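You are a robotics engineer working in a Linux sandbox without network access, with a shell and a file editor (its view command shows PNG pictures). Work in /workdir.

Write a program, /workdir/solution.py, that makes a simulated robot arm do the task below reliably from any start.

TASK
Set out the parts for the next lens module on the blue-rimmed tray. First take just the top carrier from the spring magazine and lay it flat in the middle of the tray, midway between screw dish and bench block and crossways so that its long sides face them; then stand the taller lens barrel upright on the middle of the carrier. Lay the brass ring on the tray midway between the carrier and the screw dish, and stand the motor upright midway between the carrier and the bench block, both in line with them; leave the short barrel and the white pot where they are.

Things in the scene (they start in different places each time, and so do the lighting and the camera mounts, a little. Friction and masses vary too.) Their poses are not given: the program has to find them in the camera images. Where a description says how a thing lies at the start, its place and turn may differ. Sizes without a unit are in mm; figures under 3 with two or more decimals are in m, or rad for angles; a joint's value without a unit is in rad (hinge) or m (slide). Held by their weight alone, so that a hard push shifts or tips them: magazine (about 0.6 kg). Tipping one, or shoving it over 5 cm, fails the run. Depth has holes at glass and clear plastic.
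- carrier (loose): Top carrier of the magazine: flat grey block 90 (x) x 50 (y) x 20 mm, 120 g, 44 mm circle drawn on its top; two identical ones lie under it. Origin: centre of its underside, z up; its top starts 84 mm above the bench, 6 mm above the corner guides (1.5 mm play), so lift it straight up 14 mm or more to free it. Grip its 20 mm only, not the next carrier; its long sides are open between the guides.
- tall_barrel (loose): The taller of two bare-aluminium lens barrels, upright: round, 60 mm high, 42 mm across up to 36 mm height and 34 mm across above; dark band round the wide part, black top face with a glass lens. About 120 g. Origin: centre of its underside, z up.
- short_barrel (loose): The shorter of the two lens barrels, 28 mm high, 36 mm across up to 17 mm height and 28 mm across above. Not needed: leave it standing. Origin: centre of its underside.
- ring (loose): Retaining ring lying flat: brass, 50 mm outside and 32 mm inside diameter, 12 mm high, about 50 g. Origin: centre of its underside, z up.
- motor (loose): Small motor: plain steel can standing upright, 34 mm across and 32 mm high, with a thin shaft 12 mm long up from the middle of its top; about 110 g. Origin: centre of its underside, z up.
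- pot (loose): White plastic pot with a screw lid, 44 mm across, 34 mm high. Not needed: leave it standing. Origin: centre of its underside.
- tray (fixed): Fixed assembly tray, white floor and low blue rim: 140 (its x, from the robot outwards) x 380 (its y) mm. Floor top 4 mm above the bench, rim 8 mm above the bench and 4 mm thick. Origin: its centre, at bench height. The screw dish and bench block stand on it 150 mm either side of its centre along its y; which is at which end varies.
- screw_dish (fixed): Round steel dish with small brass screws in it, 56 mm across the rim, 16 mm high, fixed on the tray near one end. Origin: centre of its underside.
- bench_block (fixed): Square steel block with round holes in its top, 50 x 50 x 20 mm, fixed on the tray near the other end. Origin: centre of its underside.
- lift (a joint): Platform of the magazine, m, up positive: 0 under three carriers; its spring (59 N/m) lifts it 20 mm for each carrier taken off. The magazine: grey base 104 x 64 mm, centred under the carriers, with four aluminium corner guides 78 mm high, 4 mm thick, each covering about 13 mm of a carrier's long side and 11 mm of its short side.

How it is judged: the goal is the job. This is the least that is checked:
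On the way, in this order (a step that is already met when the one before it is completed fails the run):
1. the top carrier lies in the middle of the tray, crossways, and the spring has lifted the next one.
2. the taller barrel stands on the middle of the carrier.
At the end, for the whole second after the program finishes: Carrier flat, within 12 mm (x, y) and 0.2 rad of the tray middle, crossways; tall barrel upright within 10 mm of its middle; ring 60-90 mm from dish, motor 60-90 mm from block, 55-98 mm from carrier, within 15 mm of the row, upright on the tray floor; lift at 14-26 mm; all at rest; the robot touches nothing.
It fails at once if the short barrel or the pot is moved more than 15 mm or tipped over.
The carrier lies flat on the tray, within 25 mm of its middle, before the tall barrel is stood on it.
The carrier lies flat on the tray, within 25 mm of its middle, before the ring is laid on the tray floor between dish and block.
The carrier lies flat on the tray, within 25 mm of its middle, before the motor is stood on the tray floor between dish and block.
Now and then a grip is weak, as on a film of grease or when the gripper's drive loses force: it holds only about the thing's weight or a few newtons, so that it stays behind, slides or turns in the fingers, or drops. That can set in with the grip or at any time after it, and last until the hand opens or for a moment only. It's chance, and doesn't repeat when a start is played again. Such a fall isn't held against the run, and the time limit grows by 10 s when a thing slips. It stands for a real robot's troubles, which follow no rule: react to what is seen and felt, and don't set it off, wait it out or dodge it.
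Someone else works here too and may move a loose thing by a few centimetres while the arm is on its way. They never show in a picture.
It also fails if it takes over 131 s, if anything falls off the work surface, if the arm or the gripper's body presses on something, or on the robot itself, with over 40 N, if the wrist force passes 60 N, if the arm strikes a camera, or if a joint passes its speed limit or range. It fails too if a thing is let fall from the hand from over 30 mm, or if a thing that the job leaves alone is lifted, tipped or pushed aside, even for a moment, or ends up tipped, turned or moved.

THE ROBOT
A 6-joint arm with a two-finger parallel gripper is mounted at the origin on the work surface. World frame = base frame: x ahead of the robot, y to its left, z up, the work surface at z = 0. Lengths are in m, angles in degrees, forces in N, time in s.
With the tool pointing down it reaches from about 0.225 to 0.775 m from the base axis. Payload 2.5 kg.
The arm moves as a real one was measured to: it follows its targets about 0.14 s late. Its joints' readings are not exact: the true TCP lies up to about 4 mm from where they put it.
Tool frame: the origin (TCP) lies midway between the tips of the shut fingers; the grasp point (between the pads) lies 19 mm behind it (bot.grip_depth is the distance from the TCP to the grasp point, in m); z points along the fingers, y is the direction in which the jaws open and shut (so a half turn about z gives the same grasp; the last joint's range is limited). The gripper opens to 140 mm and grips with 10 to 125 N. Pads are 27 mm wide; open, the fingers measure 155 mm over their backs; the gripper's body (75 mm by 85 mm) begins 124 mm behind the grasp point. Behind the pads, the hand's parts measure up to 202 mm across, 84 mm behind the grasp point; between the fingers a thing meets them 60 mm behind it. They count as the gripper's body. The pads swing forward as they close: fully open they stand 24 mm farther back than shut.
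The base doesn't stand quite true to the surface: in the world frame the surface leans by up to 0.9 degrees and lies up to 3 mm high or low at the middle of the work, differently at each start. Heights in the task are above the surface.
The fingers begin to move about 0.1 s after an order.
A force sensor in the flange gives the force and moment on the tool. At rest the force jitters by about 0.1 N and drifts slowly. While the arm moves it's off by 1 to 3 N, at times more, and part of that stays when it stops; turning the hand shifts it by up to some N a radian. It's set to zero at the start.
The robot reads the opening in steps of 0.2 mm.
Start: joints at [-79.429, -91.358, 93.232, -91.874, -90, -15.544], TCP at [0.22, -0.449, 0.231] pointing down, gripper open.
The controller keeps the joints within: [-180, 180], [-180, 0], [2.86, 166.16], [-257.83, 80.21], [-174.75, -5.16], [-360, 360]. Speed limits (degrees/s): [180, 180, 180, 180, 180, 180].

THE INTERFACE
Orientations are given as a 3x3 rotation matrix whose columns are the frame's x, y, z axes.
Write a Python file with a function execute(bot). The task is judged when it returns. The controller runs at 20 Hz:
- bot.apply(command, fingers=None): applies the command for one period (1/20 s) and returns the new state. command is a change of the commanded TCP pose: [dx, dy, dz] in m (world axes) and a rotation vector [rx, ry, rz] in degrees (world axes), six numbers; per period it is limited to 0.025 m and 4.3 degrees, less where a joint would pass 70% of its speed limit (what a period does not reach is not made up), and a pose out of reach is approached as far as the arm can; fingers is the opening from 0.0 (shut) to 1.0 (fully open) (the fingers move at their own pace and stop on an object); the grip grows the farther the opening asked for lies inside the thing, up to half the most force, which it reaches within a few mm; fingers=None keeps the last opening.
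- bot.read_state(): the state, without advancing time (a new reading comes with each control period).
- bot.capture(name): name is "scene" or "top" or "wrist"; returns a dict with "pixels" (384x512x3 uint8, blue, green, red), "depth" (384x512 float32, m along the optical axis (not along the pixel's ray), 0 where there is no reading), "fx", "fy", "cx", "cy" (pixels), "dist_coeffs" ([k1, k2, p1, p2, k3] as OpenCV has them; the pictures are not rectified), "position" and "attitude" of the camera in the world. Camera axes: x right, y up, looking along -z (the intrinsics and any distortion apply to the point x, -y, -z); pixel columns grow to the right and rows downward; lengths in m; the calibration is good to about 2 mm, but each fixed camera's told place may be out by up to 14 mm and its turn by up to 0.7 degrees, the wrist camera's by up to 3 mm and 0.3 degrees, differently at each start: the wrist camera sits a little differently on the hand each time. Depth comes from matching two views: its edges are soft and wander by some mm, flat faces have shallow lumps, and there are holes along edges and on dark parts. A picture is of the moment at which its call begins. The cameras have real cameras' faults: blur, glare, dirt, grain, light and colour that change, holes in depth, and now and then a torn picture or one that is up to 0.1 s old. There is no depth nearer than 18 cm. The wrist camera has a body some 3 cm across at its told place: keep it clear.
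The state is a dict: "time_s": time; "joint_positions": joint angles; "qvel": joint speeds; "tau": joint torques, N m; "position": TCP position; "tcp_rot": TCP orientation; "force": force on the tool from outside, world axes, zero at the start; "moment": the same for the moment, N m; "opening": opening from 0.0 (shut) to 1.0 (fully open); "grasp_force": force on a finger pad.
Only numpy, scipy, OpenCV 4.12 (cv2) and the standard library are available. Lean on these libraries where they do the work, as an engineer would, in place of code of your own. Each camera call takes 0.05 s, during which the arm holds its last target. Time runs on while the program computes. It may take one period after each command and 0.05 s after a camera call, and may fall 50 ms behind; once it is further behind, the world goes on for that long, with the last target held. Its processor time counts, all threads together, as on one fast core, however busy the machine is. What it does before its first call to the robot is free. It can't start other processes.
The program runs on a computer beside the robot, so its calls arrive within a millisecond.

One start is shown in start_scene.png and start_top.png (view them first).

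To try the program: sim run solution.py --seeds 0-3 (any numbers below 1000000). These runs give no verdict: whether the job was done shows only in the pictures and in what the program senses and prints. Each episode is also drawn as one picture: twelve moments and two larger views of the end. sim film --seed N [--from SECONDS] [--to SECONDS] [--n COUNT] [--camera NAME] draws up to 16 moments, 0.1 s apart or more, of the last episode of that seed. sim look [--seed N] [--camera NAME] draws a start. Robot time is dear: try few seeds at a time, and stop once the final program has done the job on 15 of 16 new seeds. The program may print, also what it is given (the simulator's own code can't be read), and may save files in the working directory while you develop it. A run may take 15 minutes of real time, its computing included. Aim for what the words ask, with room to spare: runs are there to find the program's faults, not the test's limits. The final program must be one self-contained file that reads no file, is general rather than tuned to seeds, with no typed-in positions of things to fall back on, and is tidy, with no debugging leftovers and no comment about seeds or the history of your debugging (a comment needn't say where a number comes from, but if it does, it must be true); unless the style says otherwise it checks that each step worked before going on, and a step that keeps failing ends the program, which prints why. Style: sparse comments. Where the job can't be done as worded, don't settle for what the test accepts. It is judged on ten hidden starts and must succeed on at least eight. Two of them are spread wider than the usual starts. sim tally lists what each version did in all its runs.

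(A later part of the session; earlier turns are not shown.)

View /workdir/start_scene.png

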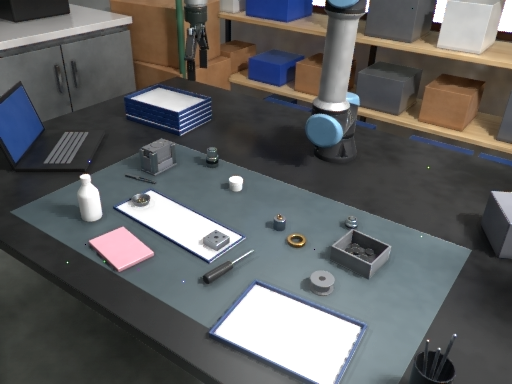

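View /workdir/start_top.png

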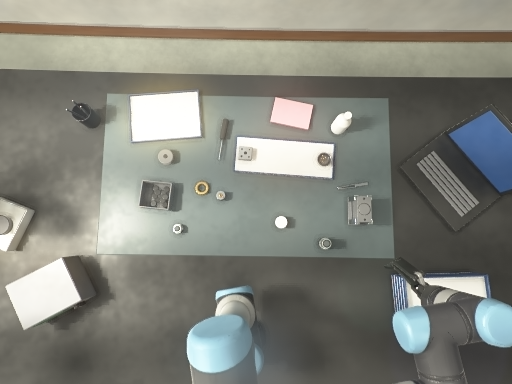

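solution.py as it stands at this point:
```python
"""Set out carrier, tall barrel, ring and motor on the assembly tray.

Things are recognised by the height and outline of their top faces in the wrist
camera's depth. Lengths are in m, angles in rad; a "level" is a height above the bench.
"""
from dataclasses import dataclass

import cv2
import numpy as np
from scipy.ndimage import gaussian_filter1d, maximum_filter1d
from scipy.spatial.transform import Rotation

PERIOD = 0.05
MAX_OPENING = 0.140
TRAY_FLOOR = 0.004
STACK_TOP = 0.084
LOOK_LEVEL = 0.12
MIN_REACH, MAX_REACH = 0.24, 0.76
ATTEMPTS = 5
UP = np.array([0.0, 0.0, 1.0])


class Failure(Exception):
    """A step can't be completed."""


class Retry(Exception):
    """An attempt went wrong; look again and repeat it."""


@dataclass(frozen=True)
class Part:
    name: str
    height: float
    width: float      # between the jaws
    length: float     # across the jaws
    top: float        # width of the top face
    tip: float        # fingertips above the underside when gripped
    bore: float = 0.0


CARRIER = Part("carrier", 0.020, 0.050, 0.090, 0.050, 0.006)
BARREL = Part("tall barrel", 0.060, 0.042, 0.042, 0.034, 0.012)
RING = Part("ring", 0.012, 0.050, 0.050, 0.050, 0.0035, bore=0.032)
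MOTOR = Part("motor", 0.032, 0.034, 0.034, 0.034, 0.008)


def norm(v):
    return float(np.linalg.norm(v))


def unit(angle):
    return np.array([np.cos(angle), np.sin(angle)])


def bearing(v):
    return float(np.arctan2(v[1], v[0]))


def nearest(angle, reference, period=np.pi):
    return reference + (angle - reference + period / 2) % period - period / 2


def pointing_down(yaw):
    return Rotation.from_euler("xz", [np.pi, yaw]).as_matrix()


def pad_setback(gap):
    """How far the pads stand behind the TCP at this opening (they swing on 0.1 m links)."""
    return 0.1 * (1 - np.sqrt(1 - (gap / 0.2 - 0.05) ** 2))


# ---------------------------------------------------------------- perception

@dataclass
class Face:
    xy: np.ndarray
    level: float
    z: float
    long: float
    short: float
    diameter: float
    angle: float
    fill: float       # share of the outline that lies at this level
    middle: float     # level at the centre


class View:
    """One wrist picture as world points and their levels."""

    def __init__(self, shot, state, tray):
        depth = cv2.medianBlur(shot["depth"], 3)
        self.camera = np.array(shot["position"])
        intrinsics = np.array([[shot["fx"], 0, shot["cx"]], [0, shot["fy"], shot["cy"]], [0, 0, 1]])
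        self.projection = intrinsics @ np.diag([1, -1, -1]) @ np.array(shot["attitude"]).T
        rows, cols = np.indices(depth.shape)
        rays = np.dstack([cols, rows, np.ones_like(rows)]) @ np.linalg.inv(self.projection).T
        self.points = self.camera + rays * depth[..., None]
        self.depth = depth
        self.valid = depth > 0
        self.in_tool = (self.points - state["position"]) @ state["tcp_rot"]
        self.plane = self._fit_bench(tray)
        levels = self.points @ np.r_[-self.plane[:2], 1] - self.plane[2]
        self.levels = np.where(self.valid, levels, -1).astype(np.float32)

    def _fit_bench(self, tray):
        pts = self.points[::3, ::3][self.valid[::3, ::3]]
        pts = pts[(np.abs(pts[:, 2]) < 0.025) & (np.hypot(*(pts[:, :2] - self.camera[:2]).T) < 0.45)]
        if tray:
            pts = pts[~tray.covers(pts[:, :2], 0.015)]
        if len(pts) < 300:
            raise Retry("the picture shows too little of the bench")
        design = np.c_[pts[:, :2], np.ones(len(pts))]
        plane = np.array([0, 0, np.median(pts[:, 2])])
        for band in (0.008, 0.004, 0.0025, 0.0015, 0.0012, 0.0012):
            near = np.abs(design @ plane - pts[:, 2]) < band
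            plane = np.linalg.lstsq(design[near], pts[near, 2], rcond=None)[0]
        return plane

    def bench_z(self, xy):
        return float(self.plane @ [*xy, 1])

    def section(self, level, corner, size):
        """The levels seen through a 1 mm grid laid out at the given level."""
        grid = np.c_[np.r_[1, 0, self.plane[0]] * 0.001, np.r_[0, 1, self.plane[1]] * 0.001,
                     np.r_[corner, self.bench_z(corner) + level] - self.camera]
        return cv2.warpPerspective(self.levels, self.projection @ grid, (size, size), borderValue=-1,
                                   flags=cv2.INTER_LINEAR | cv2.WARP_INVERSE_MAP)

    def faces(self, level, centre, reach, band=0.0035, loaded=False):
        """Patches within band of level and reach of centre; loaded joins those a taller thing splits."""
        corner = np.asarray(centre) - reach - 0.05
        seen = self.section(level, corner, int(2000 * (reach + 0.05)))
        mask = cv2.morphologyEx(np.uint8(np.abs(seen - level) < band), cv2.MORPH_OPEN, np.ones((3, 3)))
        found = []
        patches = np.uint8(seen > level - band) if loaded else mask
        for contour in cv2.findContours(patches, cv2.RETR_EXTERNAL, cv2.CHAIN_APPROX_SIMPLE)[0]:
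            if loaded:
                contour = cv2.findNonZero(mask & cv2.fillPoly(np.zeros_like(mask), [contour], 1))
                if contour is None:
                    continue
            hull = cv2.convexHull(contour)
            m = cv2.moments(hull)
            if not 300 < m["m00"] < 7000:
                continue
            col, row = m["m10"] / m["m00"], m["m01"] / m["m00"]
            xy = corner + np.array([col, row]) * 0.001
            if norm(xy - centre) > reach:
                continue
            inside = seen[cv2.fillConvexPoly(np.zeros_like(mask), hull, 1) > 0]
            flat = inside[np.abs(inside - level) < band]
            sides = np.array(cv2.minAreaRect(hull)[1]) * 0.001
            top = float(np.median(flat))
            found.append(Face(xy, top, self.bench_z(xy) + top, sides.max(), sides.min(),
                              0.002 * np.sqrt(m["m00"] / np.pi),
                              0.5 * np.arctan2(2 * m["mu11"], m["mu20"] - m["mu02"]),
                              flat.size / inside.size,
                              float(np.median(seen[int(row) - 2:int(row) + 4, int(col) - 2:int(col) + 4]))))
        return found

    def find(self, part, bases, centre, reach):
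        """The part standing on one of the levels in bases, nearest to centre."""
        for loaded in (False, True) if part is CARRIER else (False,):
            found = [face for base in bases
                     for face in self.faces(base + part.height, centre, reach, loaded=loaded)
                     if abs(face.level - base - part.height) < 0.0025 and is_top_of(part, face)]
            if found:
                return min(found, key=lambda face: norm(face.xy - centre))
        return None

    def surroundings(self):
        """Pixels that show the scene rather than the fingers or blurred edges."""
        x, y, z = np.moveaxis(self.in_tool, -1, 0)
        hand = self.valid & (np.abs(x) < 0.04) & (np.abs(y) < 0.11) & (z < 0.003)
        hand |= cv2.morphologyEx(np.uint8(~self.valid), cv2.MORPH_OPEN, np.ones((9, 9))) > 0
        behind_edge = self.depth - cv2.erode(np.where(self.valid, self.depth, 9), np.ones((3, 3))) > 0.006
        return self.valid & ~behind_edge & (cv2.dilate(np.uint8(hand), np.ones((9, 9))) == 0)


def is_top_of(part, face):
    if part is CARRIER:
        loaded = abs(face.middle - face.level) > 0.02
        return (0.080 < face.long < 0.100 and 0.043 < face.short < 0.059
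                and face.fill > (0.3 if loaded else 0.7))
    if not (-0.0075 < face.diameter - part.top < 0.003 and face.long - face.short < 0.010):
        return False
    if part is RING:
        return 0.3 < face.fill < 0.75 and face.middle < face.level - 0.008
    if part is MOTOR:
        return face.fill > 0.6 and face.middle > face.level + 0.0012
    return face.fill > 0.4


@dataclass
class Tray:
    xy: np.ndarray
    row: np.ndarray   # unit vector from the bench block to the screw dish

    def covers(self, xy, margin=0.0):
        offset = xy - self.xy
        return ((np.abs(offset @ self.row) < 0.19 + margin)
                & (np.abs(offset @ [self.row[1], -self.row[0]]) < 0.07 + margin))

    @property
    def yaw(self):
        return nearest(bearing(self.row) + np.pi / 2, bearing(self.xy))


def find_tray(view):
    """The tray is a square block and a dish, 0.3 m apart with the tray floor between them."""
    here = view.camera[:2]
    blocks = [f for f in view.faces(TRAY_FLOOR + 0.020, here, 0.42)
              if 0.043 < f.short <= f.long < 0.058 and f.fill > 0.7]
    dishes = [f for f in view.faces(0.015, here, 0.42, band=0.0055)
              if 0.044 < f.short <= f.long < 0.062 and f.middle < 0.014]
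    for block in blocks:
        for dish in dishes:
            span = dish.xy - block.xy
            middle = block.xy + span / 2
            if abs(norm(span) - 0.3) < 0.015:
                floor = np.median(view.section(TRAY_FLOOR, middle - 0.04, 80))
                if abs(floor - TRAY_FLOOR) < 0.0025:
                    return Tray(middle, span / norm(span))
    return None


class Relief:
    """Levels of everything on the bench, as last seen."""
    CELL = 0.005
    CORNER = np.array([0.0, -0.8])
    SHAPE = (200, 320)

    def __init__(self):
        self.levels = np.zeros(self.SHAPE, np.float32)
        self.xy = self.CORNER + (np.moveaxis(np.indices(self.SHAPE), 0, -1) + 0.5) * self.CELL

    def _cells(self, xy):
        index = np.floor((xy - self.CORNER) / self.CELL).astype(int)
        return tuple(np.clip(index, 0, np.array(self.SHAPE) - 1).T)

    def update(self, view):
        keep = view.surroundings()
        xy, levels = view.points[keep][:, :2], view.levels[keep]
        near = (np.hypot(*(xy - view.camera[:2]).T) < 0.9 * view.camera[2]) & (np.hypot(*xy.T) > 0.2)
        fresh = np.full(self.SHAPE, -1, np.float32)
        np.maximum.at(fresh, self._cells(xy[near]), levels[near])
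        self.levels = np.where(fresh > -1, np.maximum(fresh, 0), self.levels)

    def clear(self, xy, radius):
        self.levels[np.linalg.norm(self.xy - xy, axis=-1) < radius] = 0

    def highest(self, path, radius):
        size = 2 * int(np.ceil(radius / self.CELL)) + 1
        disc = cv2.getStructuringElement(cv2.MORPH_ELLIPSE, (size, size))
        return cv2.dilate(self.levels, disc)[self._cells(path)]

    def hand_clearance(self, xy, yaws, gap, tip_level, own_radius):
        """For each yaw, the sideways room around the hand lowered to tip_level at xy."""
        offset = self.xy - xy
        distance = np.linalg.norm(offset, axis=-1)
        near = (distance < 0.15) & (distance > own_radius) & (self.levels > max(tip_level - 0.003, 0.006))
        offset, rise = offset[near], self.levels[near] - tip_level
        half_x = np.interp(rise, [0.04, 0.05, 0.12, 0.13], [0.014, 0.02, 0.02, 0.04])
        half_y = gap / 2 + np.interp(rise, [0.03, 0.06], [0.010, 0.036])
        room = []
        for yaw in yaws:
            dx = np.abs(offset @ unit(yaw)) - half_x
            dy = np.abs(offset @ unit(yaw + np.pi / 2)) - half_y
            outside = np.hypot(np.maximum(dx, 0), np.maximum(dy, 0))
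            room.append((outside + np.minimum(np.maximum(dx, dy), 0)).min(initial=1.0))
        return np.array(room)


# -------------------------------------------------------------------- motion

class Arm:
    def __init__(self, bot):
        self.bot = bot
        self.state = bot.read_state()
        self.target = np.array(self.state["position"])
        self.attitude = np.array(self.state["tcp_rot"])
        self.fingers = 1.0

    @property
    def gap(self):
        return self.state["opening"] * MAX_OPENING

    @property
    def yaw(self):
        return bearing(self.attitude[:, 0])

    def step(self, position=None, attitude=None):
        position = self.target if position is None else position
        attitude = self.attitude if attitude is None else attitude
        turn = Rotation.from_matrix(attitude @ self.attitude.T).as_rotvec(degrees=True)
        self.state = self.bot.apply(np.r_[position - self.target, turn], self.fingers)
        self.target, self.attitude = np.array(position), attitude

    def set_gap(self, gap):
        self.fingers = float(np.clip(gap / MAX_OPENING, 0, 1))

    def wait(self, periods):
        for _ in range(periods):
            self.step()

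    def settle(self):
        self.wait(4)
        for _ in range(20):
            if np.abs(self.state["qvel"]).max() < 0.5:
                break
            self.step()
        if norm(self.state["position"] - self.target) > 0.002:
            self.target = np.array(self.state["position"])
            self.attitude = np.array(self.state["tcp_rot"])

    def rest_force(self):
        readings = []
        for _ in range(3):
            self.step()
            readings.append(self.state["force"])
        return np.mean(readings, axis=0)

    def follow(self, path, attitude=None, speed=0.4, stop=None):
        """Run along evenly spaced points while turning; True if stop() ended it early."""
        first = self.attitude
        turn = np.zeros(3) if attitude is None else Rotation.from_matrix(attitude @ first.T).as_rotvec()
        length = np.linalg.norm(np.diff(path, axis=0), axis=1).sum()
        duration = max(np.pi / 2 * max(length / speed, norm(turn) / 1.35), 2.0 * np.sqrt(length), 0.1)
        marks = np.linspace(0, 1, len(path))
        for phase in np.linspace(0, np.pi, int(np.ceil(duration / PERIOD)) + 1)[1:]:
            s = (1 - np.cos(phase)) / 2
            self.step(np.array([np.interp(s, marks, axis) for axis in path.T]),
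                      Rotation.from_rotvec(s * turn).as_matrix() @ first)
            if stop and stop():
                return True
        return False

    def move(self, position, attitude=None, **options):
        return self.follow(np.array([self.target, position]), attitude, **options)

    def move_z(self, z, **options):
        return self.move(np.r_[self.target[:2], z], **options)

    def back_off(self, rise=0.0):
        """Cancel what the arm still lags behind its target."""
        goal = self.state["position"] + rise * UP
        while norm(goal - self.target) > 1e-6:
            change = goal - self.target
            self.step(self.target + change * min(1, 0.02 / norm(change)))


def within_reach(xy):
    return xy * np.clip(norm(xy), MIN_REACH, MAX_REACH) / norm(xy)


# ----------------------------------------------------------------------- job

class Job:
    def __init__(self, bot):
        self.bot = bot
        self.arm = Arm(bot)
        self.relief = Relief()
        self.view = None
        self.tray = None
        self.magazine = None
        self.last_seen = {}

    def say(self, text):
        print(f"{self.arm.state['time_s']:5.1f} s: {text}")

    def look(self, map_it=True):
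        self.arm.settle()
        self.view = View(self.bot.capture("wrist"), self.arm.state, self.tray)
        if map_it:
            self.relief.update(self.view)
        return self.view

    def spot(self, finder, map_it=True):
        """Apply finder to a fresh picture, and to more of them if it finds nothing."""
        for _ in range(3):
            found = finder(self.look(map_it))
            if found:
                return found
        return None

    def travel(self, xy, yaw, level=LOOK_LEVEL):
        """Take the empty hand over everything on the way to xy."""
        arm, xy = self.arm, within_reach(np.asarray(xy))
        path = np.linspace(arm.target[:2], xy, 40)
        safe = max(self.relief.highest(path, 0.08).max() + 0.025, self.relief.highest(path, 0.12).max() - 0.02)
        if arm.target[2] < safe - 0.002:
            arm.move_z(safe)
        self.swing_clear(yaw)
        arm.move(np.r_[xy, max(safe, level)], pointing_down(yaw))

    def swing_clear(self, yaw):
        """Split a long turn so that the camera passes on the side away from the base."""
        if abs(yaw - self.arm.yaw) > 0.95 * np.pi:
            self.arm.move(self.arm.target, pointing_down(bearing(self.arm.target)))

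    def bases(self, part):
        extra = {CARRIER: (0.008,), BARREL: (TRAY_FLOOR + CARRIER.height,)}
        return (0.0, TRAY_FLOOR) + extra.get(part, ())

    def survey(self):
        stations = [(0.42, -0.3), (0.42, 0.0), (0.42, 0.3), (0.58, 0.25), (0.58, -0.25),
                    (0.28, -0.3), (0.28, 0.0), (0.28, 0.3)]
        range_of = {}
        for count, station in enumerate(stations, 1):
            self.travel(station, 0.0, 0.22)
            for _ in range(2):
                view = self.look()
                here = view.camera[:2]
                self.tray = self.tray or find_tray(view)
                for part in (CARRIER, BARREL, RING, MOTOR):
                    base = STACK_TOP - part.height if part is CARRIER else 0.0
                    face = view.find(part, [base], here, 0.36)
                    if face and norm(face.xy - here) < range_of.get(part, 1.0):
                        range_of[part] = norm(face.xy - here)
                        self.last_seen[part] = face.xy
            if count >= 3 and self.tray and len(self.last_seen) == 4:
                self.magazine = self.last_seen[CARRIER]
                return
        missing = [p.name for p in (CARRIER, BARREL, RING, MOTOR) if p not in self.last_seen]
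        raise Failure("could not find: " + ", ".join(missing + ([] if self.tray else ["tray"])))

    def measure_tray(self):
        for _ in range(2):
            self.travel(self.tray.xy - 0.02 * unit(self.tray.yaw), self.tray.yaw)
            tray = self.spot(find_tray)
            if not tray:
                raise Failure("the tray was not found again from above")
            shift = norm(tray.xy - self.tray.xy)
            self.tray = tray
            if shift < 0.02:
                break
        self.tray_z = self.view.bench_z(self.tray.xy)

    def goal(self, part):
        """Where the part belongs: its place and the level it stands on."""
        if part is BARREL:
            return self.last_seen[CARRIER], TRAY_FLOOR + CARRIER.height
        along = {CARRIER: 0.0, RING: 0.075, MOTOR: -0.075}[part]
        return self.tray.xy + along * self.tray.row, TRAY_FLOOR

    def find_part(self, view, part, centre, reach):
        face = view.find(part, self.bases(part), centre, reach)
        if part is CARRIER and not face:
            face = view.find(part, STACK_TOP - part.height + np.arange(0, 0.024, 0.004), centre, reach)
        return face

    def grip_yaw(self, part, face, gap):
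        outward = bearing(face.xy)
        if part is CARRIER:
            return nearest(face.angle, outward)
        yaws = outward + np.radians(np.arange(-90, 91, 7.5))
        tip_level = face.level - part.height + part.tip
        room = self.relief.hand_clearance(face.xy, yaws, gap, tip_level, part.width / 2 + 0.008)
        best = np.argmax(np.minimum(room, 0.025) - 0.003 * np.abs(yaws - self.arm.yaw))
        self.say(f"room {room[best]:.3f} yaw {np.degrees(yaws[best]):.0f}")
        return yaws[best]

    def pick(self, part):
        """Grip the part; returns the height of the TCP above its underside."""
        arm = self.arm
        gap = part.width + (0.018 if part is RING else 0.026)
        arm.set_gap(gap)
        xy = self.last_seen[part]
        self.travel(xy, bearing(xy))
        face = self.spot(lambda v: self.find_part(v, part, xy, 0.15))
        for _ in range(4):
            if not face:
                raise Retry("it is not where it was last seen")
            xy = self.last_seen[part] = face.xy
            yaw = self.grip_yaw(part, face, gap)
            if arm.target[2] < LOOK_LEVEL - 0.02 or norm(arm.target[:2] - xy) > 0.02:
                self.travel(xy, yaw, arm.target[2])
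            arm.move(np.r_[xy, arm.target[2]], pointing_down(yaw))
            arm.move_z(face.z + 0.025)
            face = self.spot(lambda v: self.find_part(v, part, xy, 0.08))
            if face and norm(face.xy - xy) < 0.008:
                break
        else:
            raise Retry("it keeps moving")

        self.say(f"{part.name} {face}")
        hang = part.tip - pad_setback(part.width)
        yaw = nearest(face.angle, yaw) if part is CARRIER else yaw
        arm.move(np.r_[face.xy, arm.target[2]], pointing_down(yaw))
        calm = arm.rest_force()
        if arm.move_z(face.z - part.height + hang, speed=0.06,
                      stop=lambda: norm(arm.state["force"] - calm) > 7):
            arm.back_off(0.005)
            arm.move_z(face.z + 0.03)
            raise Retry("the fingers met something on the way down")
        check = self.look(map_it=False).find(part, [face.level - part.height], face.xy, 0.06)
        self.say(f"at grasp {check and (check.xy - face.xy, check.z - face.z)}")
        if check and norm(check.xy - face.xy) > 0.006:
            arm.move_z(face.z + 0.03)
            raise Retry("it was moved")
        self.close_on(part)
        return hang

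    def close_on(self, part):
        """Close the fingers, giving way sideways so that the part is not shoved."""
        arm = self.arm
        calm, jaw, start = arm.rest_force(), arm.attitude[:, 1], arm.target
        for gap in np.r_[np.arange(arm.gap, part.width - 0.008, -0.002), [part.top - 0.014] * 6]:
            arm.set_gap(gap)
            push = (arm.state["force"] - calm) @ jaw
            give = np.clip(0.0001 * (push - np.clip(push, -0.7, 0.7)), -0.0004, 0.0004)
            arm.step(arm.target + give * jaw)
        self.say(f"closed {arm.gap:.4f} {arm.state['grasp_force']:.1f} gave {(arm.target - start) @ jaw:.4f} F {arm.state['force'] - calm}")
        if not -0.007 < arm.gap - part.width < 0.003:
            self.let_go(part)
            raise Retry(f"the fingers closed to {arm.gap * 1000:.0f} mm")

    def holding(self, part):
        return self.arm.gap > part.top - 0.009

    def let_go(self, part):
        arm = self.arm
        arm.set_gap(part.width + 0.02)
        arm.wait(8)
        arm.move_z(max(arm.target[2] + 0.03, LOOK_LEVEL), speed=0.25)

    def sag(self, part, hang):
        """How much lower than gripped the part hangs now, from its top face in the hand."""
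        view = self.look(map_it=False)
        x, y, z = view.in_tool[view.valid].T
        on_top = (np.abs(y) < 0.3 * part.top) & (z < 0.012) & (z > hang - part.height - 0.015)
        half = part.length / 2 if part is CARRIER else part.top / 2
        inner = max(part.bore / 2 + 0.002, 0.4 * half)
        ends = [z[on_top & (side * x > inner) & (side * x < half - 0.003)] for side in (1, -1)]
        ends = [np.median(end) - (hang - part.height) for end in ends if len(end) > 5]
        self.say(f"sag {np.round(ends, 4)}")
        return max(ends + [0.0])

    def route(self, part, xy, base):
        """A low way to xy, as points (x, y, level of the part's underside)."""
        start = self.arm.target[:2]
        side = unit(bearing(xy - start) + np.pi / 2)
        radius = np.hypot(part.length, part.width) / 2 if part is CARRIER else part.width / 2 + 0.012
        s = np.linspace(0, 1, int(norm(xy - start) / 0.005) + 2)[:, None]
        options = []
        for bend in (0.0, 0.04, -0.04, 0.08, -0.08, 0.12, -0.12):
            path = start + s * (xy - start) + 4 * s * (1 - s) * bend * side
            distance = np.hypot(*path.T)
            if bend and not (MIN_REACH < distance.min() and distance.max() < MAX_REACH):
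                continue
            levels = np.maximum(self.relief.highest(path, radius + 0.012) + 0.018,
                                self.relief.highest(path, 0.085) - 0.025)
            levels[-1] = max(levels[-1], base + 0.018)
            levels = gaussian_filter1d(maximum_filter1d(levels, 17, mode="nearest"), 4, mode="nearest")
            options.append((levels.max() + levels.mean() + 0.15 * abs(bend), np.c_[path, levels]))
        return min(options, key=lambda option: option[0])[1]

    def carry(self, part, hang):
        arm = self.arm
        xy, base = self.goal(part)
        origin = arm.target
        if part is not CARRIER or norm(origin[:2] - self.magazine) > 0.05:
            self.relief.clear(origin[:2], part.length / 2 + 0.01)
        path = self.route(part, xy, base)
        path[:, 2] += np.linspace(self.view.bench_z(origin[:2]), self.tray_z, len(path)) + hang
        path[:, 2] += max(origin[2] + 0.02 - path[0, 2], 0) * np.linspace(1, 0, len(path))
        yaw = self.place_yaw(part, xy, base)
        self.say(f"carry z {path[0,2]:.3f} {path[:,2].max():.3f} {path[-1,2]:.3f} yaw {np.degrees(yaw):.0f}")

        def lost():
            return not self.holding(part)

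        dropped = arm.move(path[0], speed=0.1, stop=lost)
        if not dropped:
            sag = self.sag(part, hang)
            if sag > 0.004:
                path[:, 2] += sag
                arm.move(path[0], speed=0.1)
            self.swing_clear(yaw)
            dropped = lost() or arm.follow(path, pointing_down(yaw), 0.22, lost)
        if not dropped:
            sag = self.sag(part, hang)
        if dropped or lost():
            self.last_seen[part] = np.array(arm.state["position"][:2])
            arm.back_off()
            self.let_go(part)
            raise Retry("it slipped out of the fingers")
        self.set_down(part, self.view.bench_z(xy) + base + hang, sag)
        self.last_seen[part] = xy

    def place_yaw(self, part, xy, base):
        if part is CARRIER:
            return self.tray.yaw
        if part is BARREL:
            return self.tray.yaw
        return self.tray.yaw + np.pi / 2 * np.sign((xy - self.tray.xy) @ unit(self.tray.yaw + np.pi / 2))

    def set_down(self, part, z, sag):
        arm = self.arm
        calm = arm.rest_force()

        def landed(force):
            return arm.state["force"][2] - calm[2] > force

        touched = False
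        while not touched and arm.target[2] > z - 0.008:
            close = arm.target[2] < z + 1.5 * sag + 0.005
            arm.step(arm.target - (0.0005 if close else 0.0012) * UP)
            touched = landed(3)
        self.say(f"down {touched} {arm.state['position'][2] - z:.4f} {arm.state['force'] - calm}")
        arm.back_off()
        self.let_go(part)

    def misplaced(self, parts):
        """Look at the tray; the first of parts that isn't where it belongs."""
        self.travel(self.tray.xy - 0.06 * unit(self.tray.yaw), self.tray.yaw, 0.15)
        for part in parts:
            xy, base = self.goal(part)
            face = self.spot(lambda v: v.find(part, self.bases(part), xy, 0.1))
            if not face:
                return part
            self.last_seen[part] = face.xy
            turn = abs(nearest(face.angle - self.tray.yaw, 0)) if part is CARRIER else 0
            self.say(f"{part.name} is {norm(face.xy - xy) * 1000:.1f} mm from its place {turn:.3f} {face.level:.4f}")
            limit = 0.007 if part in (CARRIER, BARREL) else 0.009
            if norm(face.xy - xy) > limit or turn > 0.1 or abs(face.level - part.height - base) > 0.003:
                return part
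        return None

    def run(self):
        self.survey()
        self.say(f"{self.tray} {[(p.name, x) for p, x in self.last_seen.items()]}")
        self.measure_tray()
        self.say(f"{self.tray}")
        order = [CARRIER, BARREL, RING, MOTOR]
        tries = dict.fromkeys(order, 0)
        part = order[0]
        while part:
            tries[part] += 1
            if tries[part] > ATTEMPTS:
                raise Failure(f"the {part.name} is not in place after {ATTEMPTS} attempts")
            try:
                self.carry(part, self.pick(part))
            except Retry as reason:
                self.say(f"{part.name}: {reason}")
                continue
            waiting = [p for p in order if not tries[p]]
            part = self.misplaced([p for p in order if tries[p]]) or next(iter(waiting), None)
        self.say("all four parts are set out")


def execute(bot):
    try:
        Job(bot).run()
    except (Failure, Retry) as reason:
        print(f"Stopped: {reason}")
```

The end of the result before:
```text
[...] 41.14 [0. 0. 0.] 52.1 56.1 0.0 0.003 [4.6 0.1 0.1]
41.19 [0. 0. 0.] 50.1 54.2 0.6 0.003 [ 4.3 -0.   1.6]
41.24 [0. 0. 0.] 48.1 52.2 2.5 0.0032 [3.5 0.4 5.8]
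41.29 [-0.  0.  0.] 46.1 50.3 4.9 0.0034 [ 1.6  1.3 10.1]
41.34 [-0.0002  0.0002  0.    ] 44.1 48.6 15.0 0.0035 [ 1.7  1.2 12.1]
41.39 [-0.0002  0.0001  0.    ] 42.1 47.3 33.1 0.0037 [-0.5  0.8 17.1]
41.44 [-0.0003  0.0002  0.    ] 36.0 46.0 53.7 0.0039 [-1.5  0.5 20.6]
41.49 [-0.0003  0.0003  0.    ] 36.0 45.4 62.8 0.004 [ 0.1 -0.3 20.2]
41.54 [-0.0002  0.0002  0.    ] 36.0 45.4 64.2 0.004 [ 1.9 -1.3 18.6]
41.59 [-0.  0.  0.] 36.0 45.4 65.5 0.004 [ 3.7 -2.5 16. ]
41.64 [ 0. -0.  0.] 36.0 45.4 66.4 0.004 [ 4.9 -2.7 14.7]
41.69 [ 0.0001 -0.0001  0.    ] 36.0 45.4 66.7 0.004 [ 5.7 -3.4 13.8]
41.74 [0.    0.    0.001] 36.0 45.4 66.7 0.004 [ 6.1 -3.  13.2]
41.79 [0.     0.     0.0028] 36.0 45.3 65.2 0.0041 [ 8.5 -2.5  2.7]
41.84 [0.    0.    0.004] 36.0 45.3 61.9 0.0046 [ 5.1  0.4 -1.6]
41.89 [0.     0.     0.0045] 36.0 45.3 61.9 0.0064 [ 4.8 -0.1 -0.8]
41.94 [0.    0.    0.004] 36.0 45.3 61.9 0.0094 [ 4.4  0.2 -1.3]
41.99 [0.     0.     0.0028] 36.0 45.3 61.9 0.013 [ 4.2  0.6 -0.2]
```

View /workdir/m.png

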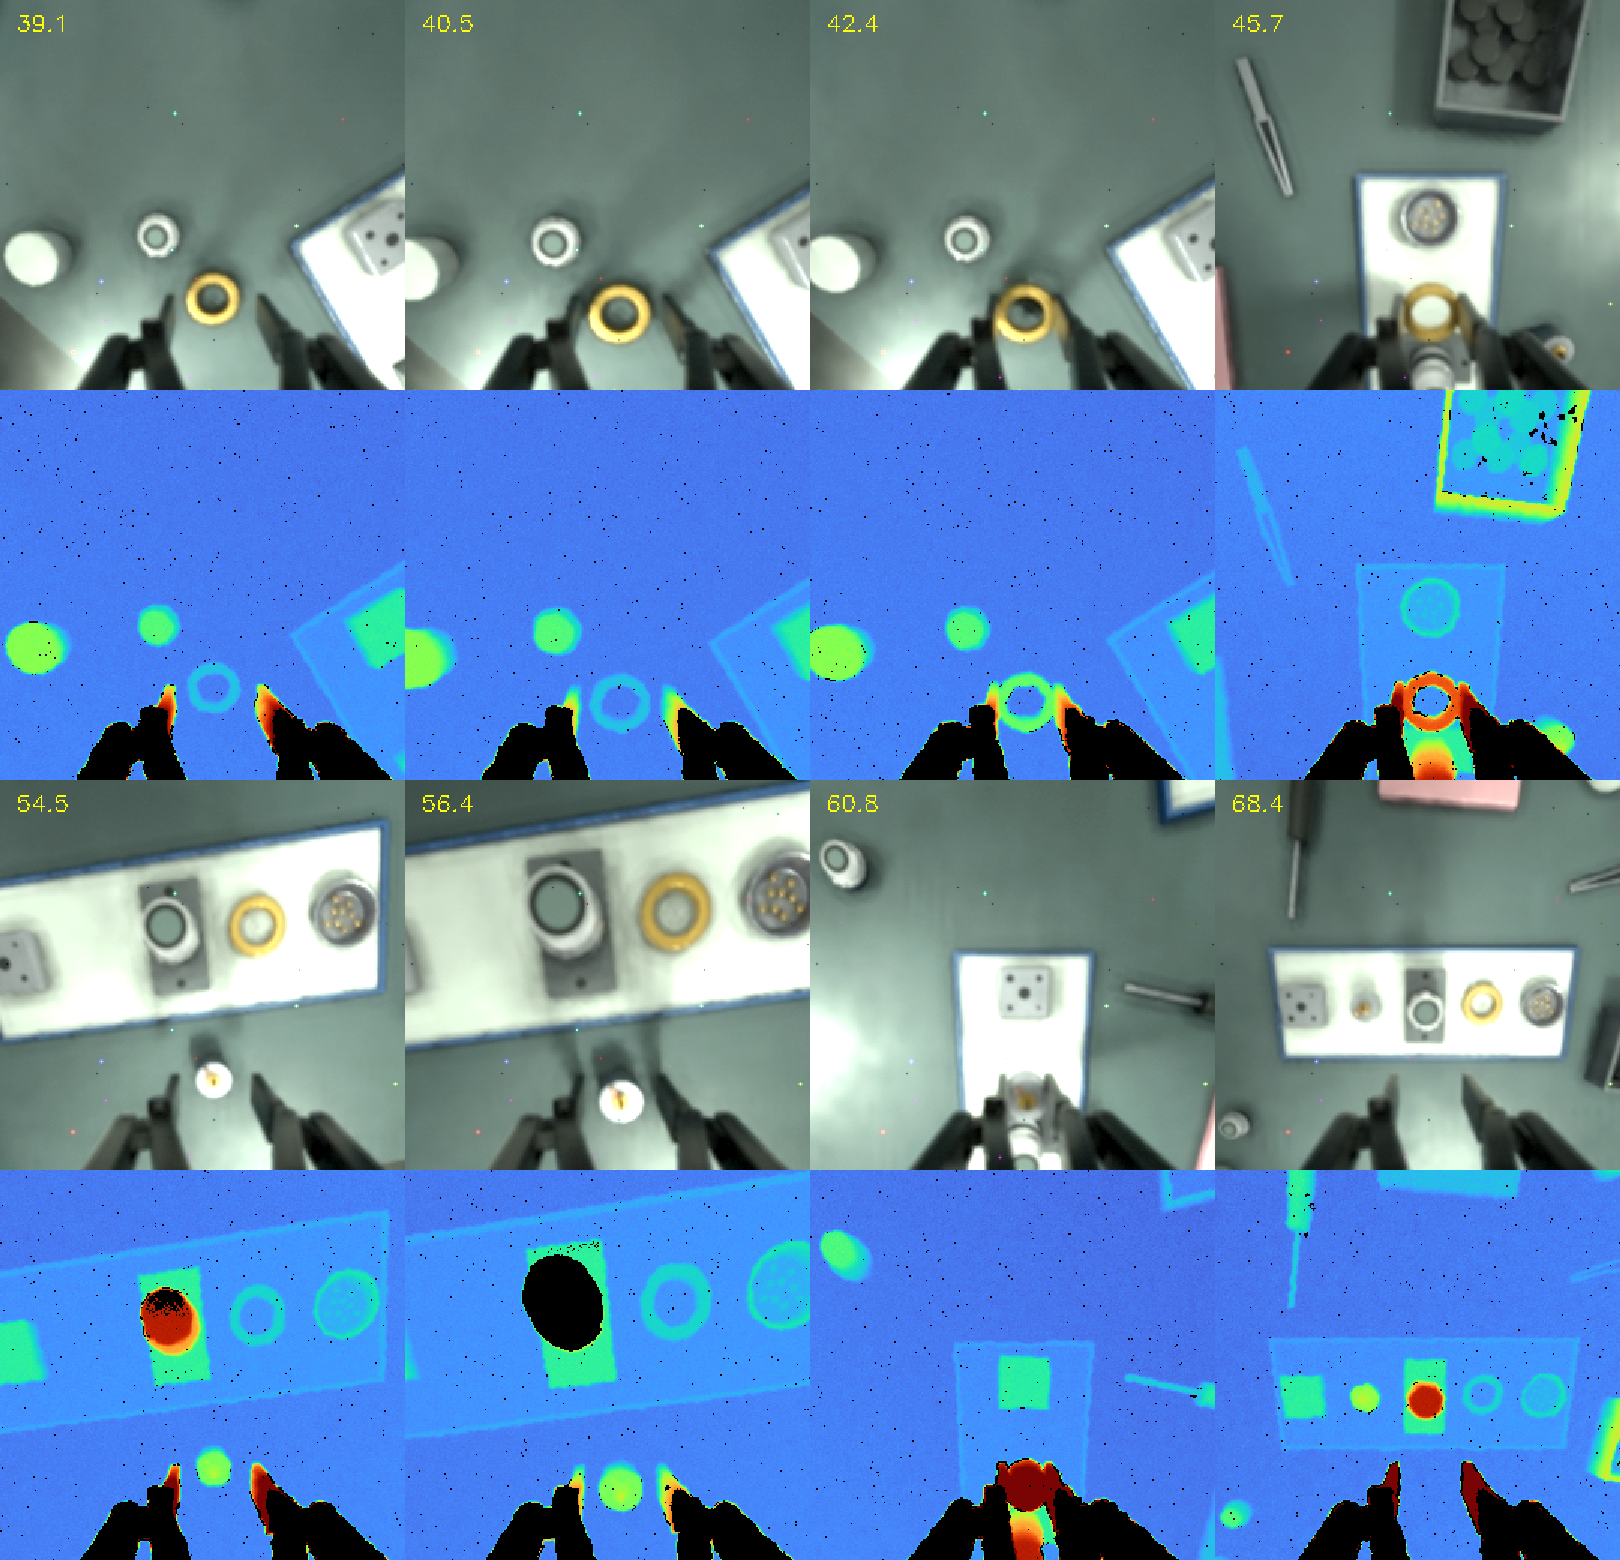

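```bash
cd /workdir; cat > e2.py <<'E'
exec(open("ed.py").read())
rep("0.050, 0.050, 0.050, 0.0035,","0.050, 0.050, 0.050, 0.0045,")
rep("top = float(np.median(flat))","top = float(np.percentile(flat, 75))")
between("    def highest(","    def hand_clearance",'''    def highest(self, start, end, radius):
        """The highest level within radius of the line from start to end."""
        strip = np.zeros(self.SHAPE, np.uint8)
        ends = [(int(col), int(row)) for row, col in zip(*self._cells(np.array([start, end])))]
        cv2.line(strip, *ends, 1, 2 * int(np.ceil(radius / self.CELL)))
        return float(self.levels[strip > 0].max(initial=0))

    def safe_levels(self, part, path, yaws):
        """How high the held part's underside must be at each point of the path."""
        raised = self.levels > 0.006
        offset, levels = self.xy[raised] - path[:, None], self.levels[raised]
        dx = np.abs(np.einsum("pcx,xp->pc", offset, unit(yaws))) - 0.012
        dy = np.abs(np.einsum("pcx,xp->pc", offset, unit(yaws + np.pi / 2))) - 0.012
        rise = np.select([(dx < part.length / 2) & (dy < part.width / 2 + 0.01),
                          (dx < 0.02) & (dy < part.width / 2 + 0.036),
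                          (dx < 0.04) & (dy < 0.09)], [0.0, 0.04, 0.09], np.inf)
        return (levels - rise).max(axis=1, initial=TRAY_FLOOR) + 0.018

''')
between("        path = np.linspace(arm.target[:2], xy, 40)","        if arm.target[2] < safe",'''        here = arm.target[:2]
        safe = max(self.relief.highest(here, xy, 0.08) + 0.025, self.relief.highest(here, xy, 0.12) - 0.02)
''')
rep("0.003 * np.abs(yaws - self.arm.yaw))","0.003 * np.abs(yaws - self.place_yaw(part)))")
between("    def find_part(","    def grip_yaw",'''    def find_part(self, view, part, centre, reach):
        face = view.find(part, self.bases(part), centre, reach)
        if part is CARRIER and not face and norm(self.last_seen[part] - self.magazine) < 0.06:
            face = view.find(part, STACK_TOP - part.height + np.arange(0, 0.024, 0.004), centre, reach)
        return face

    def locate(self, part):
        """Look down on where the part was last seen, then around there."""
        xy = self.last_seen[part]
        outward = bearing(xy)
        for ahead, aside in ((-0.06, 0.0), (-0.2, 0.0), (-0.06, 0.15), (0.1, 0.0), (-0.06, -0.15)):
            self.travel(xy + ahead * unit(outward) + aside * unit(outward + np.pi / 2), outward, 0.14)
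            face = self.spot(lambda v: self.find_part(v, part, v.camera[:2], 0.25))
            if face:
                return face
        raise Failure(f"the {part.name} is nowhere to be seen the right way up")

''')
between("        xy = self.last_seen[part]\n        self.travel(xy, bearing(xy))","        self.say(f\"{part.name} {face}\")",'''        face = self.locate(part)
        for _ in range(4):
            xy = self.last_seen[part] = face.xy
            yaw = self.grip_yaw(part, face, gap)
            self.travel(xy, yaw, face.z + 0.025)
            if part is CARRIER and face.loaded:
                break
            arm.move_z(face.z + 0.025)
            face = self.spot(lambda v: self.find_part(v, part, xy, 0.08))
            if not face:
                raise Retry("it is not where it was just seen")
            if norm(face.xy - xy) < 0.008:
                break
        else:
            raise Retry("it keeps moving")

''')
rep('''    middle: float     # level at the centre
''','''    middle: float     # level at the centre

    @property
    def loaded(self):
        return abs(self.middle - self.level) > 0.02
''')
rep("        loaded = abs(face.middle - face.level) > 0.02\n","")
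rep("(0.3 if loaded else 0.7)","(0.3 if face.loaded else 0.7)")
between("    def close_on(","    def let_go",'''    def close_on(self, part):
        """Close the fingers, giving way sideways and upwards so that nothing is shoved."""
        arm = self.arm
        calm, jaw, start = arm.rest_force(), arm.attitude[:, 1], arm.target
        for gap in np.r_[np.arange(arm.gap, part.width - 0.008, -0.002), [part.top - 0.014] * 5]:
            arm.set_gap(gap)
            push = arm.state["force"] - calm
            sideways = push @ jaw - np.clip(push @ jaw, -0.7, 0.7)
            give = 0.00006 * (sideways * jaw + max(push[2] - 2, 0) * UP)
            arm.step(arm.target + np.clip(give, -0.0004, 0.0004))
        self.say(f"closed {arm.gap:.4f} {arm.state['grasp_force']:.1f} gave {(arm.target - start)} F {arm.state['force'] - calm}")
        if not -0.007 < arm.gap - part.width < 0.003:
            self.let_go(part)
            raise Retry(f"the fingers closed to {arm.gap * 1000:.0f} mm")

    def is_empty(self, part):
        return self.arm.gap < part.top - 0.009

    def is_slipping(self, part):
        return self.arm.state["grasp_force"] < 20 or self.arm.gap < part.width - 0.008

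''')
between("    def route(","    def set_down",'''    def route(self, part, xy, base, yaw):
        """A low way to xy, as points (x, y, level of the part's underside)."""
        start = self.arm.target[:2]
        side = unit(bearing(xy - start) + np.pi / 2)
        s = np.linspace(0, 1, int(norm(xy - start) / 0.008) + 12)
        options = []
        for bend in (0.0, 0.04, -0.04, 0.08, -0.08, 0.12, -0.12):
            path = start + np.outer(s, xy - start) + np.outer(4 * s * (1 - s), bend * side)
            distance = np.hypot(*path.T)
            if bend and not (MIN_REACH < distance.min() and distance.max() < MAX_REACH):
                continue
            levels = self.relief.safe_levels(part, path, self.arm.yaw + s * (yaw - self.arm.yaw))
            levels[-1] = max(levels[-1], base + 0.018)
            levels = gaussian_filter1d(maximum_filter1d(levels, 13, mode="nearest"), 3, mode="nearest")
            options.append((levels.max() + levels.mean() + 0.15 * abs(bend), np.c_[path, levels]))
        return min(options, key=lambda option: option[0])[1]

    def carry(self, part, hang):
        arm = self.arm
        xy, base = self.goal(part)
        yaw, origin = self.place_yaw(part), arm.target
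        if part is not CARRIER or norm(origin[:2] - self.magazine) > 0.05:
            self.relief.clear(origin[:2], part.length / 2 + 0.01)
        path = self.route(part, xy, base, yaw)
        path[:, 2] += np.linspace(self.view.bench_z(origin[:2]), self.tray_z, len(path)) + hang
        path[:, 2] += max(origin[2] + 0.02 - path[0, 2], 0) * np.linspace(1, 0, len(path))
        self.say(f"carry z {path[0,2]:.3f} {path[:,2].max():.3f} {path[-1,2]:.3f} yaw {np.degrees(yaw):.0f}")

        arm.move(path[0], speed=0.1, stop=lambda: self.is_slipping(part))
        sag = self.sag(part, hang)
        if self.is_slipping(part) or sag > 0.005:
            self.set_down(part, origin[2], sag)
            raise Retry("it slipped as it was lifted")

        calm = arm.state["force"]

        def in_trouble():
            here = arm.state["position"][:2]
            return (self.is_empty(part) or norm(arm.state["force"] - calm) > 15
                    or self.is_slipping(part) and self.relief.highest(here, here, part.length / 2 + 0.015) < 0.006)

        if arm.follow(path, pointing_down(yaw), 0.2, in_trouble):
            arm.back_off()
            xy = arm.target[:2]
            self.last_seen[part] = xy
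            sag = self.sag(part, hang)
            self.set_down(part, self.view.bench_z(xy) + hang, sag)
            raise Retry("it slipped or caught on the way")
        self.last_seen[part] = xy
        sag = self.sag(part, hang)
        self.set_down(part, self.view.bench_z(xy) + base + hang, sag)

    def place_yaw(self, part):
        """Jaws along the row for carrier and barrel; across it, camera outermost, beside them."""
        if part in (CARRIER, BARREL):
            return self.tray.yaw
        aside = (self.goal(part)[0] - self.tray.xy) @ unit(self.tray.yaw + np.pi / 2)
        return self.tray.yaw + np.pi / 2 * np.sign(aside)

''')
between("    def set_down","        self.say(f\"down",'''    def set_down(self, part, z, sag):
        """Lower the part until it touches, expected with the TCP at z + sag, and release it."""
        arm = self.arm
        calm = arm.rest_force()
        touched = False
        while not touched and not self.is_empty(part) and arm.target[2] > z - 0.004:
            close = arm.target[2] < z + 1.5 * sag + 0.005
            arm.step(arm.target - (0.0005 if close else 0.0012) * UP)
            touched = arm.state["force"][2] - calm[2] > 3
''')
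between("        self.swing_clear(yaw)\n        arm.move(np.r_[xy, max(safe","    def bases(",'''        arm.move(np.r_[xy, max(safe, level)], yaw)

''')
# yaw is kept as an unwrapped angle
between("class Arm:","    def set_gap",'''class Arm:
    def __init__(self, bot):
        self.bot = bot
        self.state = bot.read_state()
        self.fingers = 1.0
        self.yaw = 0.0
        self.take_up_pose()

    def take_up_pose(self):
        self.target = np.array(self.state["position"])
        self.attitude = np.array(self.state["tcp_rot"])
        self.yaw = nearest(bearing(self.attitude[:, 1]) + np.pi / 2, self.yaw, 2 * np.pi)

    @property
    def gap(self):
        return self.state["opening"] * MAX_OPENING

    def step(self, position=None, yaw=None):
        position = self.target if position is None else position
        self.yaw = self.yaw if yaw is None else yaw
        attitude = pointing_down(self.yaw)
        turn = Rotation.from_matrix(attitude @ self.attitude.T).as_rotvec(degrees=True)
        self.state = self.bot.apply(np.r_[position - self.target, turn], self.fingers)
        self.target, self.attitude = np.array(position), attitude

''')
rep('''            self.target = np.array(self.state["position"])
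            self.attitude = np.array(self.state["tcp_rot"])
''','''            self.take_up_pose()
''')
between("    def follow(","    def move_z",'''    def follow(self, path, yaw=None, speed=0.4, stop=None):
        """Run along evenly spaced points while turning; True if stop() ended it early."""
        first = self.yaw
        turn = 0.0 if yaw is None else yaw - first
        length = np.linalg.norm(np.diff(path, axis=0), axis=1).sum()
        duration = max(np.pi / 2 * max(length / speed, abs(turn) / 1.35), 2.0 * np.sqrt(length), 0.1)
        marks = np.linspace(0, 1, len(path))
        for phase in np.linspace(0, np.pi, int(np.ceil(duration / PERIOD)) + 1)[1:]:
            s = (1 - np.cos(phase)) / 2
            self.step(np.array([np.interp(s, marks, axis) for axis in path.T]), first + s * turn)
            if stop and stop():
                return True
        return False

    def move(self, position, yaw=None, **options):
        return self.follow(np.array([self.target, position]), yaw, **options)

''')
s=s.replace("pointing_down(yaw))","yaw)").replace("pointing_down(yaw), 0.2","yaw, 0.2")
open("solution.py","w").write(s)
E
python3 e2.py; grep -n pointing_down solution.py; cat solution.py shim.py > dev.py; sim run dev.py --seeds 10-15 > o.txt; grep -v -E "Face|at grasp|from its|Tray" o.txt; grep "from its" o.txt | sort -k4,4 | awk '/ring/' | head -20
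```

```text
64:def pointing_down(yaw):
312:        attitude = pointing_down(self.yaw)
seed 10: ran (66.77 s, 0.52 s of it while the program computed)
  peaks (forces smoothed over 0.04 s; joint_speed as a share of its limit): {'wrist_N': 10.66, 'joint_speed': 0.43}
  printed:
    key 3678
     13.9 s: closed 0.0469 62.5 gave [0. 0. 0.] F [-0.2793  0.073  -0.0699]
     13.9 s: carry z 0.110 0.110 0.029 yaw -5
     14.8 s: sag [0.0011 0.0008]
     18.4 s: sag [0.0013 0.0009]
     19.9 s: down True 0.0008 [-1.9786  0.431   8.372 ]
     23.3 s: room 0.046 yaw -6
     28.0 s: closed 0.0381 61.5 gave [0.     0.     0.0007] F [-0.0746 -0.1407 -0.8023]
     28.0 s: carry z 0.034 0.054 0.053 yaw -5
     28.7 s: sag [0.0012 0.0006]
     30.7 s: sag [0.0013 0.0006]
     32.1 s: down True 0.0011 [0.5289 0.0957 5.1854]
     35.4 s: room 0.059 yaw -97
     40.1 s: closed 0.0454 61.9 gave [-0.0001  0.      0.0009] F [-0.0436  0.1857 -0.9586]
     40.1 s: carry z 0.025 0.039 0.038 yaw -95
     40.7 s: sag [0.001  0.0009]
     42.6 s: sag [0.0012 0.0013]
     44.7 s: down True 0.0002 [-1.2408  0.8994  6.2406]
     49.9 s: room 0.049 yaw 57
     55.5 s: closed 0.0309 61.2 gave [-0.      0.      0.0006] F [ 0.0308 -0.1535 -1.2034]
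     55.5 s: carry z 0.030 0.032 0.032 yaw 85
     56.1 s: sag [0.0017 0.0009]
     59.8 s: sag [0.0016 0.0009]
     61.2 s: down True 0.0010 [-1.1093  0.4101  6.9185]
     65.3 s: all four parts are set out
seed 11: ran (72.79 s, 0.79 s of it while the program computed)
  peaks (forces smoothed over 0.04 s; joint_speed as a share of its limit): {'wrist_N': 10.78, 'joint_speed': 0.42}
  printed:
    key 3133
     13.8 s: closed 0.0494 13.0 gave [0.0001 0.0003 0.    ] F [ 0.2799 -0.0514  0.436 ]
     13.8 s: carry z 0.106 0.106 0.027 yaw -7
     14.0 s: sag [0.0007 0.0014]
     14.7 s: down False -0.0031 [-0.0413 -0.1889  1.4045]
     15.7 s: carrier: it slipped as it was lifted
     20.7 s: closed 0.0469 62.6 gave [0.0001 0.0002 0.    ] F [ 0.3203  0.445  -0.3315]
     20.7 s: carry z 0.106 0.106 0.027 yaw -7
     21.6 s: sag [0.0011 0.0017]
     25.8 s: sag [0.0011 0.0018]
     27.3 s: down True 0.0011 [-1.8309  0.5179  7.0204]
     30.7 s: room 0.025 yaw 45
     35.6 s: closed 0.0381 60.9 gave [-0.      0.      0.0005] F [0.1989 0.6178 0.1221]
     35.6 s: carry z 0.029 0.052 0.052 yaw -7
     36.3 s: sag [0.0011 0.0007]
     38.9 s: sag [0.001  0.0007]
     40.3 s: down True 0.0010 [-0.4927 -0.0818  3.0841]
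     43.5 s: room 0.029 yaw -39
     47.7 s: closed 0.0451 61.8 gave [-0.     -0.      0.0008] F [ 0.1108  0.1227 -0.2584]
     47.7 s: carry z 0.021 0.037 0.037 yaw -97
     48.4 s: sag [0.0007 0.001 ]
     50.7 s: sag [0.0006 0.0011]
     52.7 s: down True 0.0002 [-0.7425  0.4783  7.4355]
     57.9 s: room 0.081 yaw 79
     62.8 s: closed 0.0307 61.1 gave [ 0.     -0.      0.0005] F [ 0.7518  0.1489 -0.3318]
     62.8 s: carry z 0.025 0.031 0.031 yaw 83
     63.5 s: sag [0.0017 0.0011]
     65.7 s: sag [0.0017 0.0011]
     67.2 s: down True 0.0010 [-1.0516  0.8217  6.9433]
     71.3 s: all four parts are set out
seed 12: ran (66.03 s, 0.68 s of it while the program computed)
  peaks (forces smoothed over 0.04 s; joint_speed as a share of its limit): {'wrist_N': 12.12, 'joint_speed': 0.43}
  printed:
    key 3202
     13.7 s: closed 0.0467 62.3 gave [0. 0. 0.] F [-0.0773  0.3331 -0.3843]
     13.7 s: carry z 0.114 0.114 0.032 yaw -5
     14.6 s: sag [0.0005 0.0014]
     19.8 s: sag [0.0004 0.0015]
     21.2 s: down True 0.0007 [-2.5989  0.3444  7.7679]
     24.4 s: room 0.038 yaw -6
     29.2 s: closed 0.0378 61.5 gave [0.     0.     0.0007] F [-0.0015  0.2128 -0.7306]
     29.2 s: carry z 0.042 0.059 0.059 yaw -5
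     30.0 s: sag [0.0012 0.0008]
     31.5 s: sag [0.001  0.0007]
     33.0 s: down True 0.0008 [-2.2198  0.3596  9.9902]
     36.8 s: room 0.041 yaw -92
     41.4 s: closed 0.0451 61.8 gave [-0.      0.      0.0012] F [ 0.573   0.2459 -0.9098]
     41.4 s: carry z 0.029 0.044 0.044 yaw -95
     42.1 s: sag [0.0011 0.0012]
     44.6 s: sag [0.0011 0.0011]
     46.6 s: down True 0.0003 [-2.1707  0.2209  7.3902]
     51.6 s: room 0.031 yaw 87
     56.6 s: closed 0.0305 61.2 gave [-0.0001  0.      0.0005] F [ 0.279   0.9642 -0.3056]
     56.6 s: carry z 0.031 0.037 0.037 yaw 85
     57.3 s: sag [0.0015 0.0012]
     59.0 s: sag [0.0014 0.0011]
     60.5 s: down True 0.0009 [-1.721  -0.5061  7.8034]
     64.5 s: all four parts are set out
seed 13: ran (86.33 s, 0.48 s of it while the program computed)
  peaks (forces smoothed over 0.04 s; joint_speed as a share of its limit): {'wrist_N': 11.98, 'joint_speed': 0.43}; upsets: ['tall_barrel was moved 32 mm at 4.6 s']
  printed:
    key 3634
     13.3 s: closed 0.0466 62.1 gave [-0.  0.  0.] F [-0.7607  0.687   0.3828]
     13.3 s: carry z 0.114 0.114 0.034 yaw -3
     14.2 s: sag [0.002  0.0021]
     17.7 s: sag [0.0021 0.0022]
     19.3 s: down True 0.0016 [-1.0908  0.2146  7.1663]
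     22.7 s: room 0.036 yaw -2
     27.7 s: closed 0.0404 13.5 gave [0.     0.     0.0007] F [-0.0355 -0.1184 -0.8447]
     27.7 s: carry z 0.039 0.059 0.058 yaw -3
     27.9 s: sag [0.0037 0.0023]
     28.7 s: down False -0.0032 [-0.2679 -0.3336  1.3742]
     29.8 s: tall barrel: it slipped as it was lifted
     30.9 s: room 0.039 yaw -2
     35.8 s: closed 0.0378 61.5 gave [0.     0.     0.0007] F [ 0.4992  0.2365 -1.565 ]
     35.8 s: carry z 0.039 0.058 0.058 yaw -3
     36.5 s: sag [0.0023 0.0013]
     39.9 s: sag [0.0024 0.0014]
     41.5 s: down True 0.0008 [-0.5032 -0.5567  6.1231]
     44.9 s: room 0.030 yaw 91
     50.0 s: closed 0.0445 61.8 gave [-0.0001 -0.      0.0011] F [ 0.3196 -0.1992 -0.4737]
     50.0 s: carry z 0.030 0.049 0.049 yaw 87
     50.6 s: sag [0.0015 0.001 ]
     51.4 s: sag [0.0014 0.0008]
     53.3 s: down False -0.0028 [-0.3538 -0.2826  2.4324]
     54.5 s: ring: it slipped or caught on the way
     56.5 s: room 0.033 yaw 91
     61.5 s: closed 0.0445 61.8 gave [-0.     -0.      0.0009] F [-0.0355 -0.3139 -0.8827]
     61.5 s: carry z 0.030 0.050 0.049 yaw 87
     62.2 s: sag [0.0013 0.0013]
     64.1 s: sag [0.0016 0.0015]
     66.4 s: down True 0.0000 [-1.3593  0.6492  8.1688]
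     71.4 s: room 0.055 yaw -90
     76.9 s: closed 0.0305 61.2 gave [-0.      0.      0.0006] F [ 0.4757  0.1486 -0.8497]
     76.9 s: carry z 0.034 0.038 0.037 yaw -93
     77.5 s: sag [0.0026 0.0017]
     79.2 s: sag [0.0026 0.0017]
     80.8 s: down True 0.0011 [-1.1666  0.953   8.8098]
     84.9 s: all four parts are set out
seed 14: ran (67.31 s, 0.56 s of it while the program computed)
  peaks (forces smoothed over 0.04 s; joint_speed as a share of its limit): {'wrist_N': 12.49, 'joint_speed': 0.43}
  printed:
    key 3394
     13.7 s: closed 0.0469 62.1 gave [0.     0.0001 0.    ] F [-0.3833  0.9481  0.5917]
     13.7 s: carry z 0.111 0.111 0.031 yaw 7
     14.6 s: sag [0.0013 0.0019]
     17.9 s: sag [0.0067 0.0064]
     19.2 s: down True 0.0072 [-0.6193  0.737   3.3482]
     22.9 s: room 0.052 yaw 10
     28.2 s: closed 0.0380 61.4 gave [-0.      0.      0.0005] F [ 0.3783 -0.2097 -0.2875]
     28.2 s: carry z 0.035 0.056 0.056 yaw 7
     28.9 s: sag [0.0007 0.0007]
     32.3 s: sag [0.0009 0.0006]
     33.7 s: down True 0.0008 [-2.118   0.6217  9.9087]
     37.2 s: room 0.091 yaw 64
     42.0 s: closed 0.0449 61.8 gave [-0.0001  0.0001  0.001 ] F [-0.2928 -0.4597 -0.8576]
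     42.0 s: carry z 0.026 0.057 0.030 yaw 97
     42.6 s: sag [0.0011 0.0005]
     46.1 s: sag [0.001  0.0006]
     47.8 s: down True 0.0001 [-2.0173  0.1987 11.1377]
     52.7 s: room 0.029 yaw -79
     58.0 s: closed 0.0307 61.2 gave [-0.     -0.      0.0007] F [-0.1337  0.0032 -1.0486]
     58.0 s: carry z 0.030 0.035 0.035 yaw -83
     58.6 s: sag [0.0011 0.0007]
     60.4 s: sag [0.0011 0.001 ]
     61.9 s: down True 0.0008 [-2.7949  0.8027 10.5591]
     65.9 s: all four parts are set out
seed 15: ran (66.46 s, 0.51 s of it while the program computed)
  peaks (forces smoothed over 0.04 s; joint_speed as a share of its limit): {'wrist_N': 11.68, 'joint_speed': 0.43}
  printed:
    key 3263
     13.7 s: closed 0.0466 62.3 gave [-0.0001 -0.0002  0.    ] F [-0.5873 -0.6553 -0.2675]
     13.7 s: carry z 0.103 0.104 0.030 yaw -7
     14.6 s: sag [0.0019 0.0018]
     18.1 s: sag [0.0019 0.0018]
     19.6 s: down True 0.0016 [-1.8454  0.3422  8.112 ]
     22.8 s: room 0.048 yaw -7
     27.5 s: closed 0.0378 61.4 gave [0.     0.     0.0006] F [0.0832 0.1836 0.5475]
     27.5 s: carry z 0.037 0.054 0.054 yaw -7
     28.2 s: sag [0.001  0.0007]
     29.7 s: sag [0.001 0.001]
     31.1 s: down True 0.0009 [-0.1132  0.1552  5.0198]
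     34.6 s: room 0.026 yaw -97
     39.4 s: closed 0.0447 61.8 gave [-0.      0.      0.0011] F [-0.4297  0.3285 -0.254 ]
     39.4 s: carry z 0.023 0.037 0.035 yaw -97
     40.0 s: sag [0.0016 0.0008]
     42.0 s: sag [0.0015 0.0008]
     44.0 s: down True 0.0002 [-0.7745  1.1762  8.2939]
     49.9 s: room 0.052 yaw 86
     54.4 s: closed 0.0305 61.1 gave [-0.      0.      0.0005] F [-0.2345 -0.7897 -0.3112]
     54.4 s: carry z 0.033 0.051 0.050 yaw 83
     55.1 s: sag [0.0015 0.0014]
     58.8 s: sag [0.0016 0.0012]
     61.0 s: down True 0.0012 [-1.2055 -0.0614  7.9228]
     65.0 s: all four parts are set out
seed 10 drawn, picture: /workdir/pics/film_17_10.png
seed 11 drawn, picture: /workdir/pics/film_17_11.png
seed 12 drawn, picture: /workdir/pics/film_17_12.png
seed 13 drawn, picture: /workdir/pics/film_17_13.png
seed 14 drawn, picture: /workdir/pics/film_17_14.png
seed 15 drawn, picture: /workdir/pics/film_17_15.png
6 run
     47.8 s: ring is 5.1 mm from its place 0.000 0.0152
     48.5 s: ring is 3.4 mm from its place 0.000 0.0149
     50.4 s: ring is 3.7 mm from its place 0.000 0.0152
     51.6 s: ring is 2.3 mm from its place 0.000 0.0150
     56.5 s: ring is 3.5 mm from its place 0.000 0.0151
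     64.3 s: ring is 4.1 mm from its place 0.000 0.0153
     64.8 s: ring is 4.8 mm from its place 0.000 0.0152
     65.0 s: ring is 3.3 mm from its place 0.000 0.0150
     65.7 s: ring is 1.6 mm from its place 0.000 0.0149
     70.2 s: ring is 4.7 mm from its place 0.000 0.0149
     71.0 s: ring is 3.6 mm from its place 0.000 0.0151
     84.6 s: ring is 4.6 mm from its place 0.000 0.0150
```

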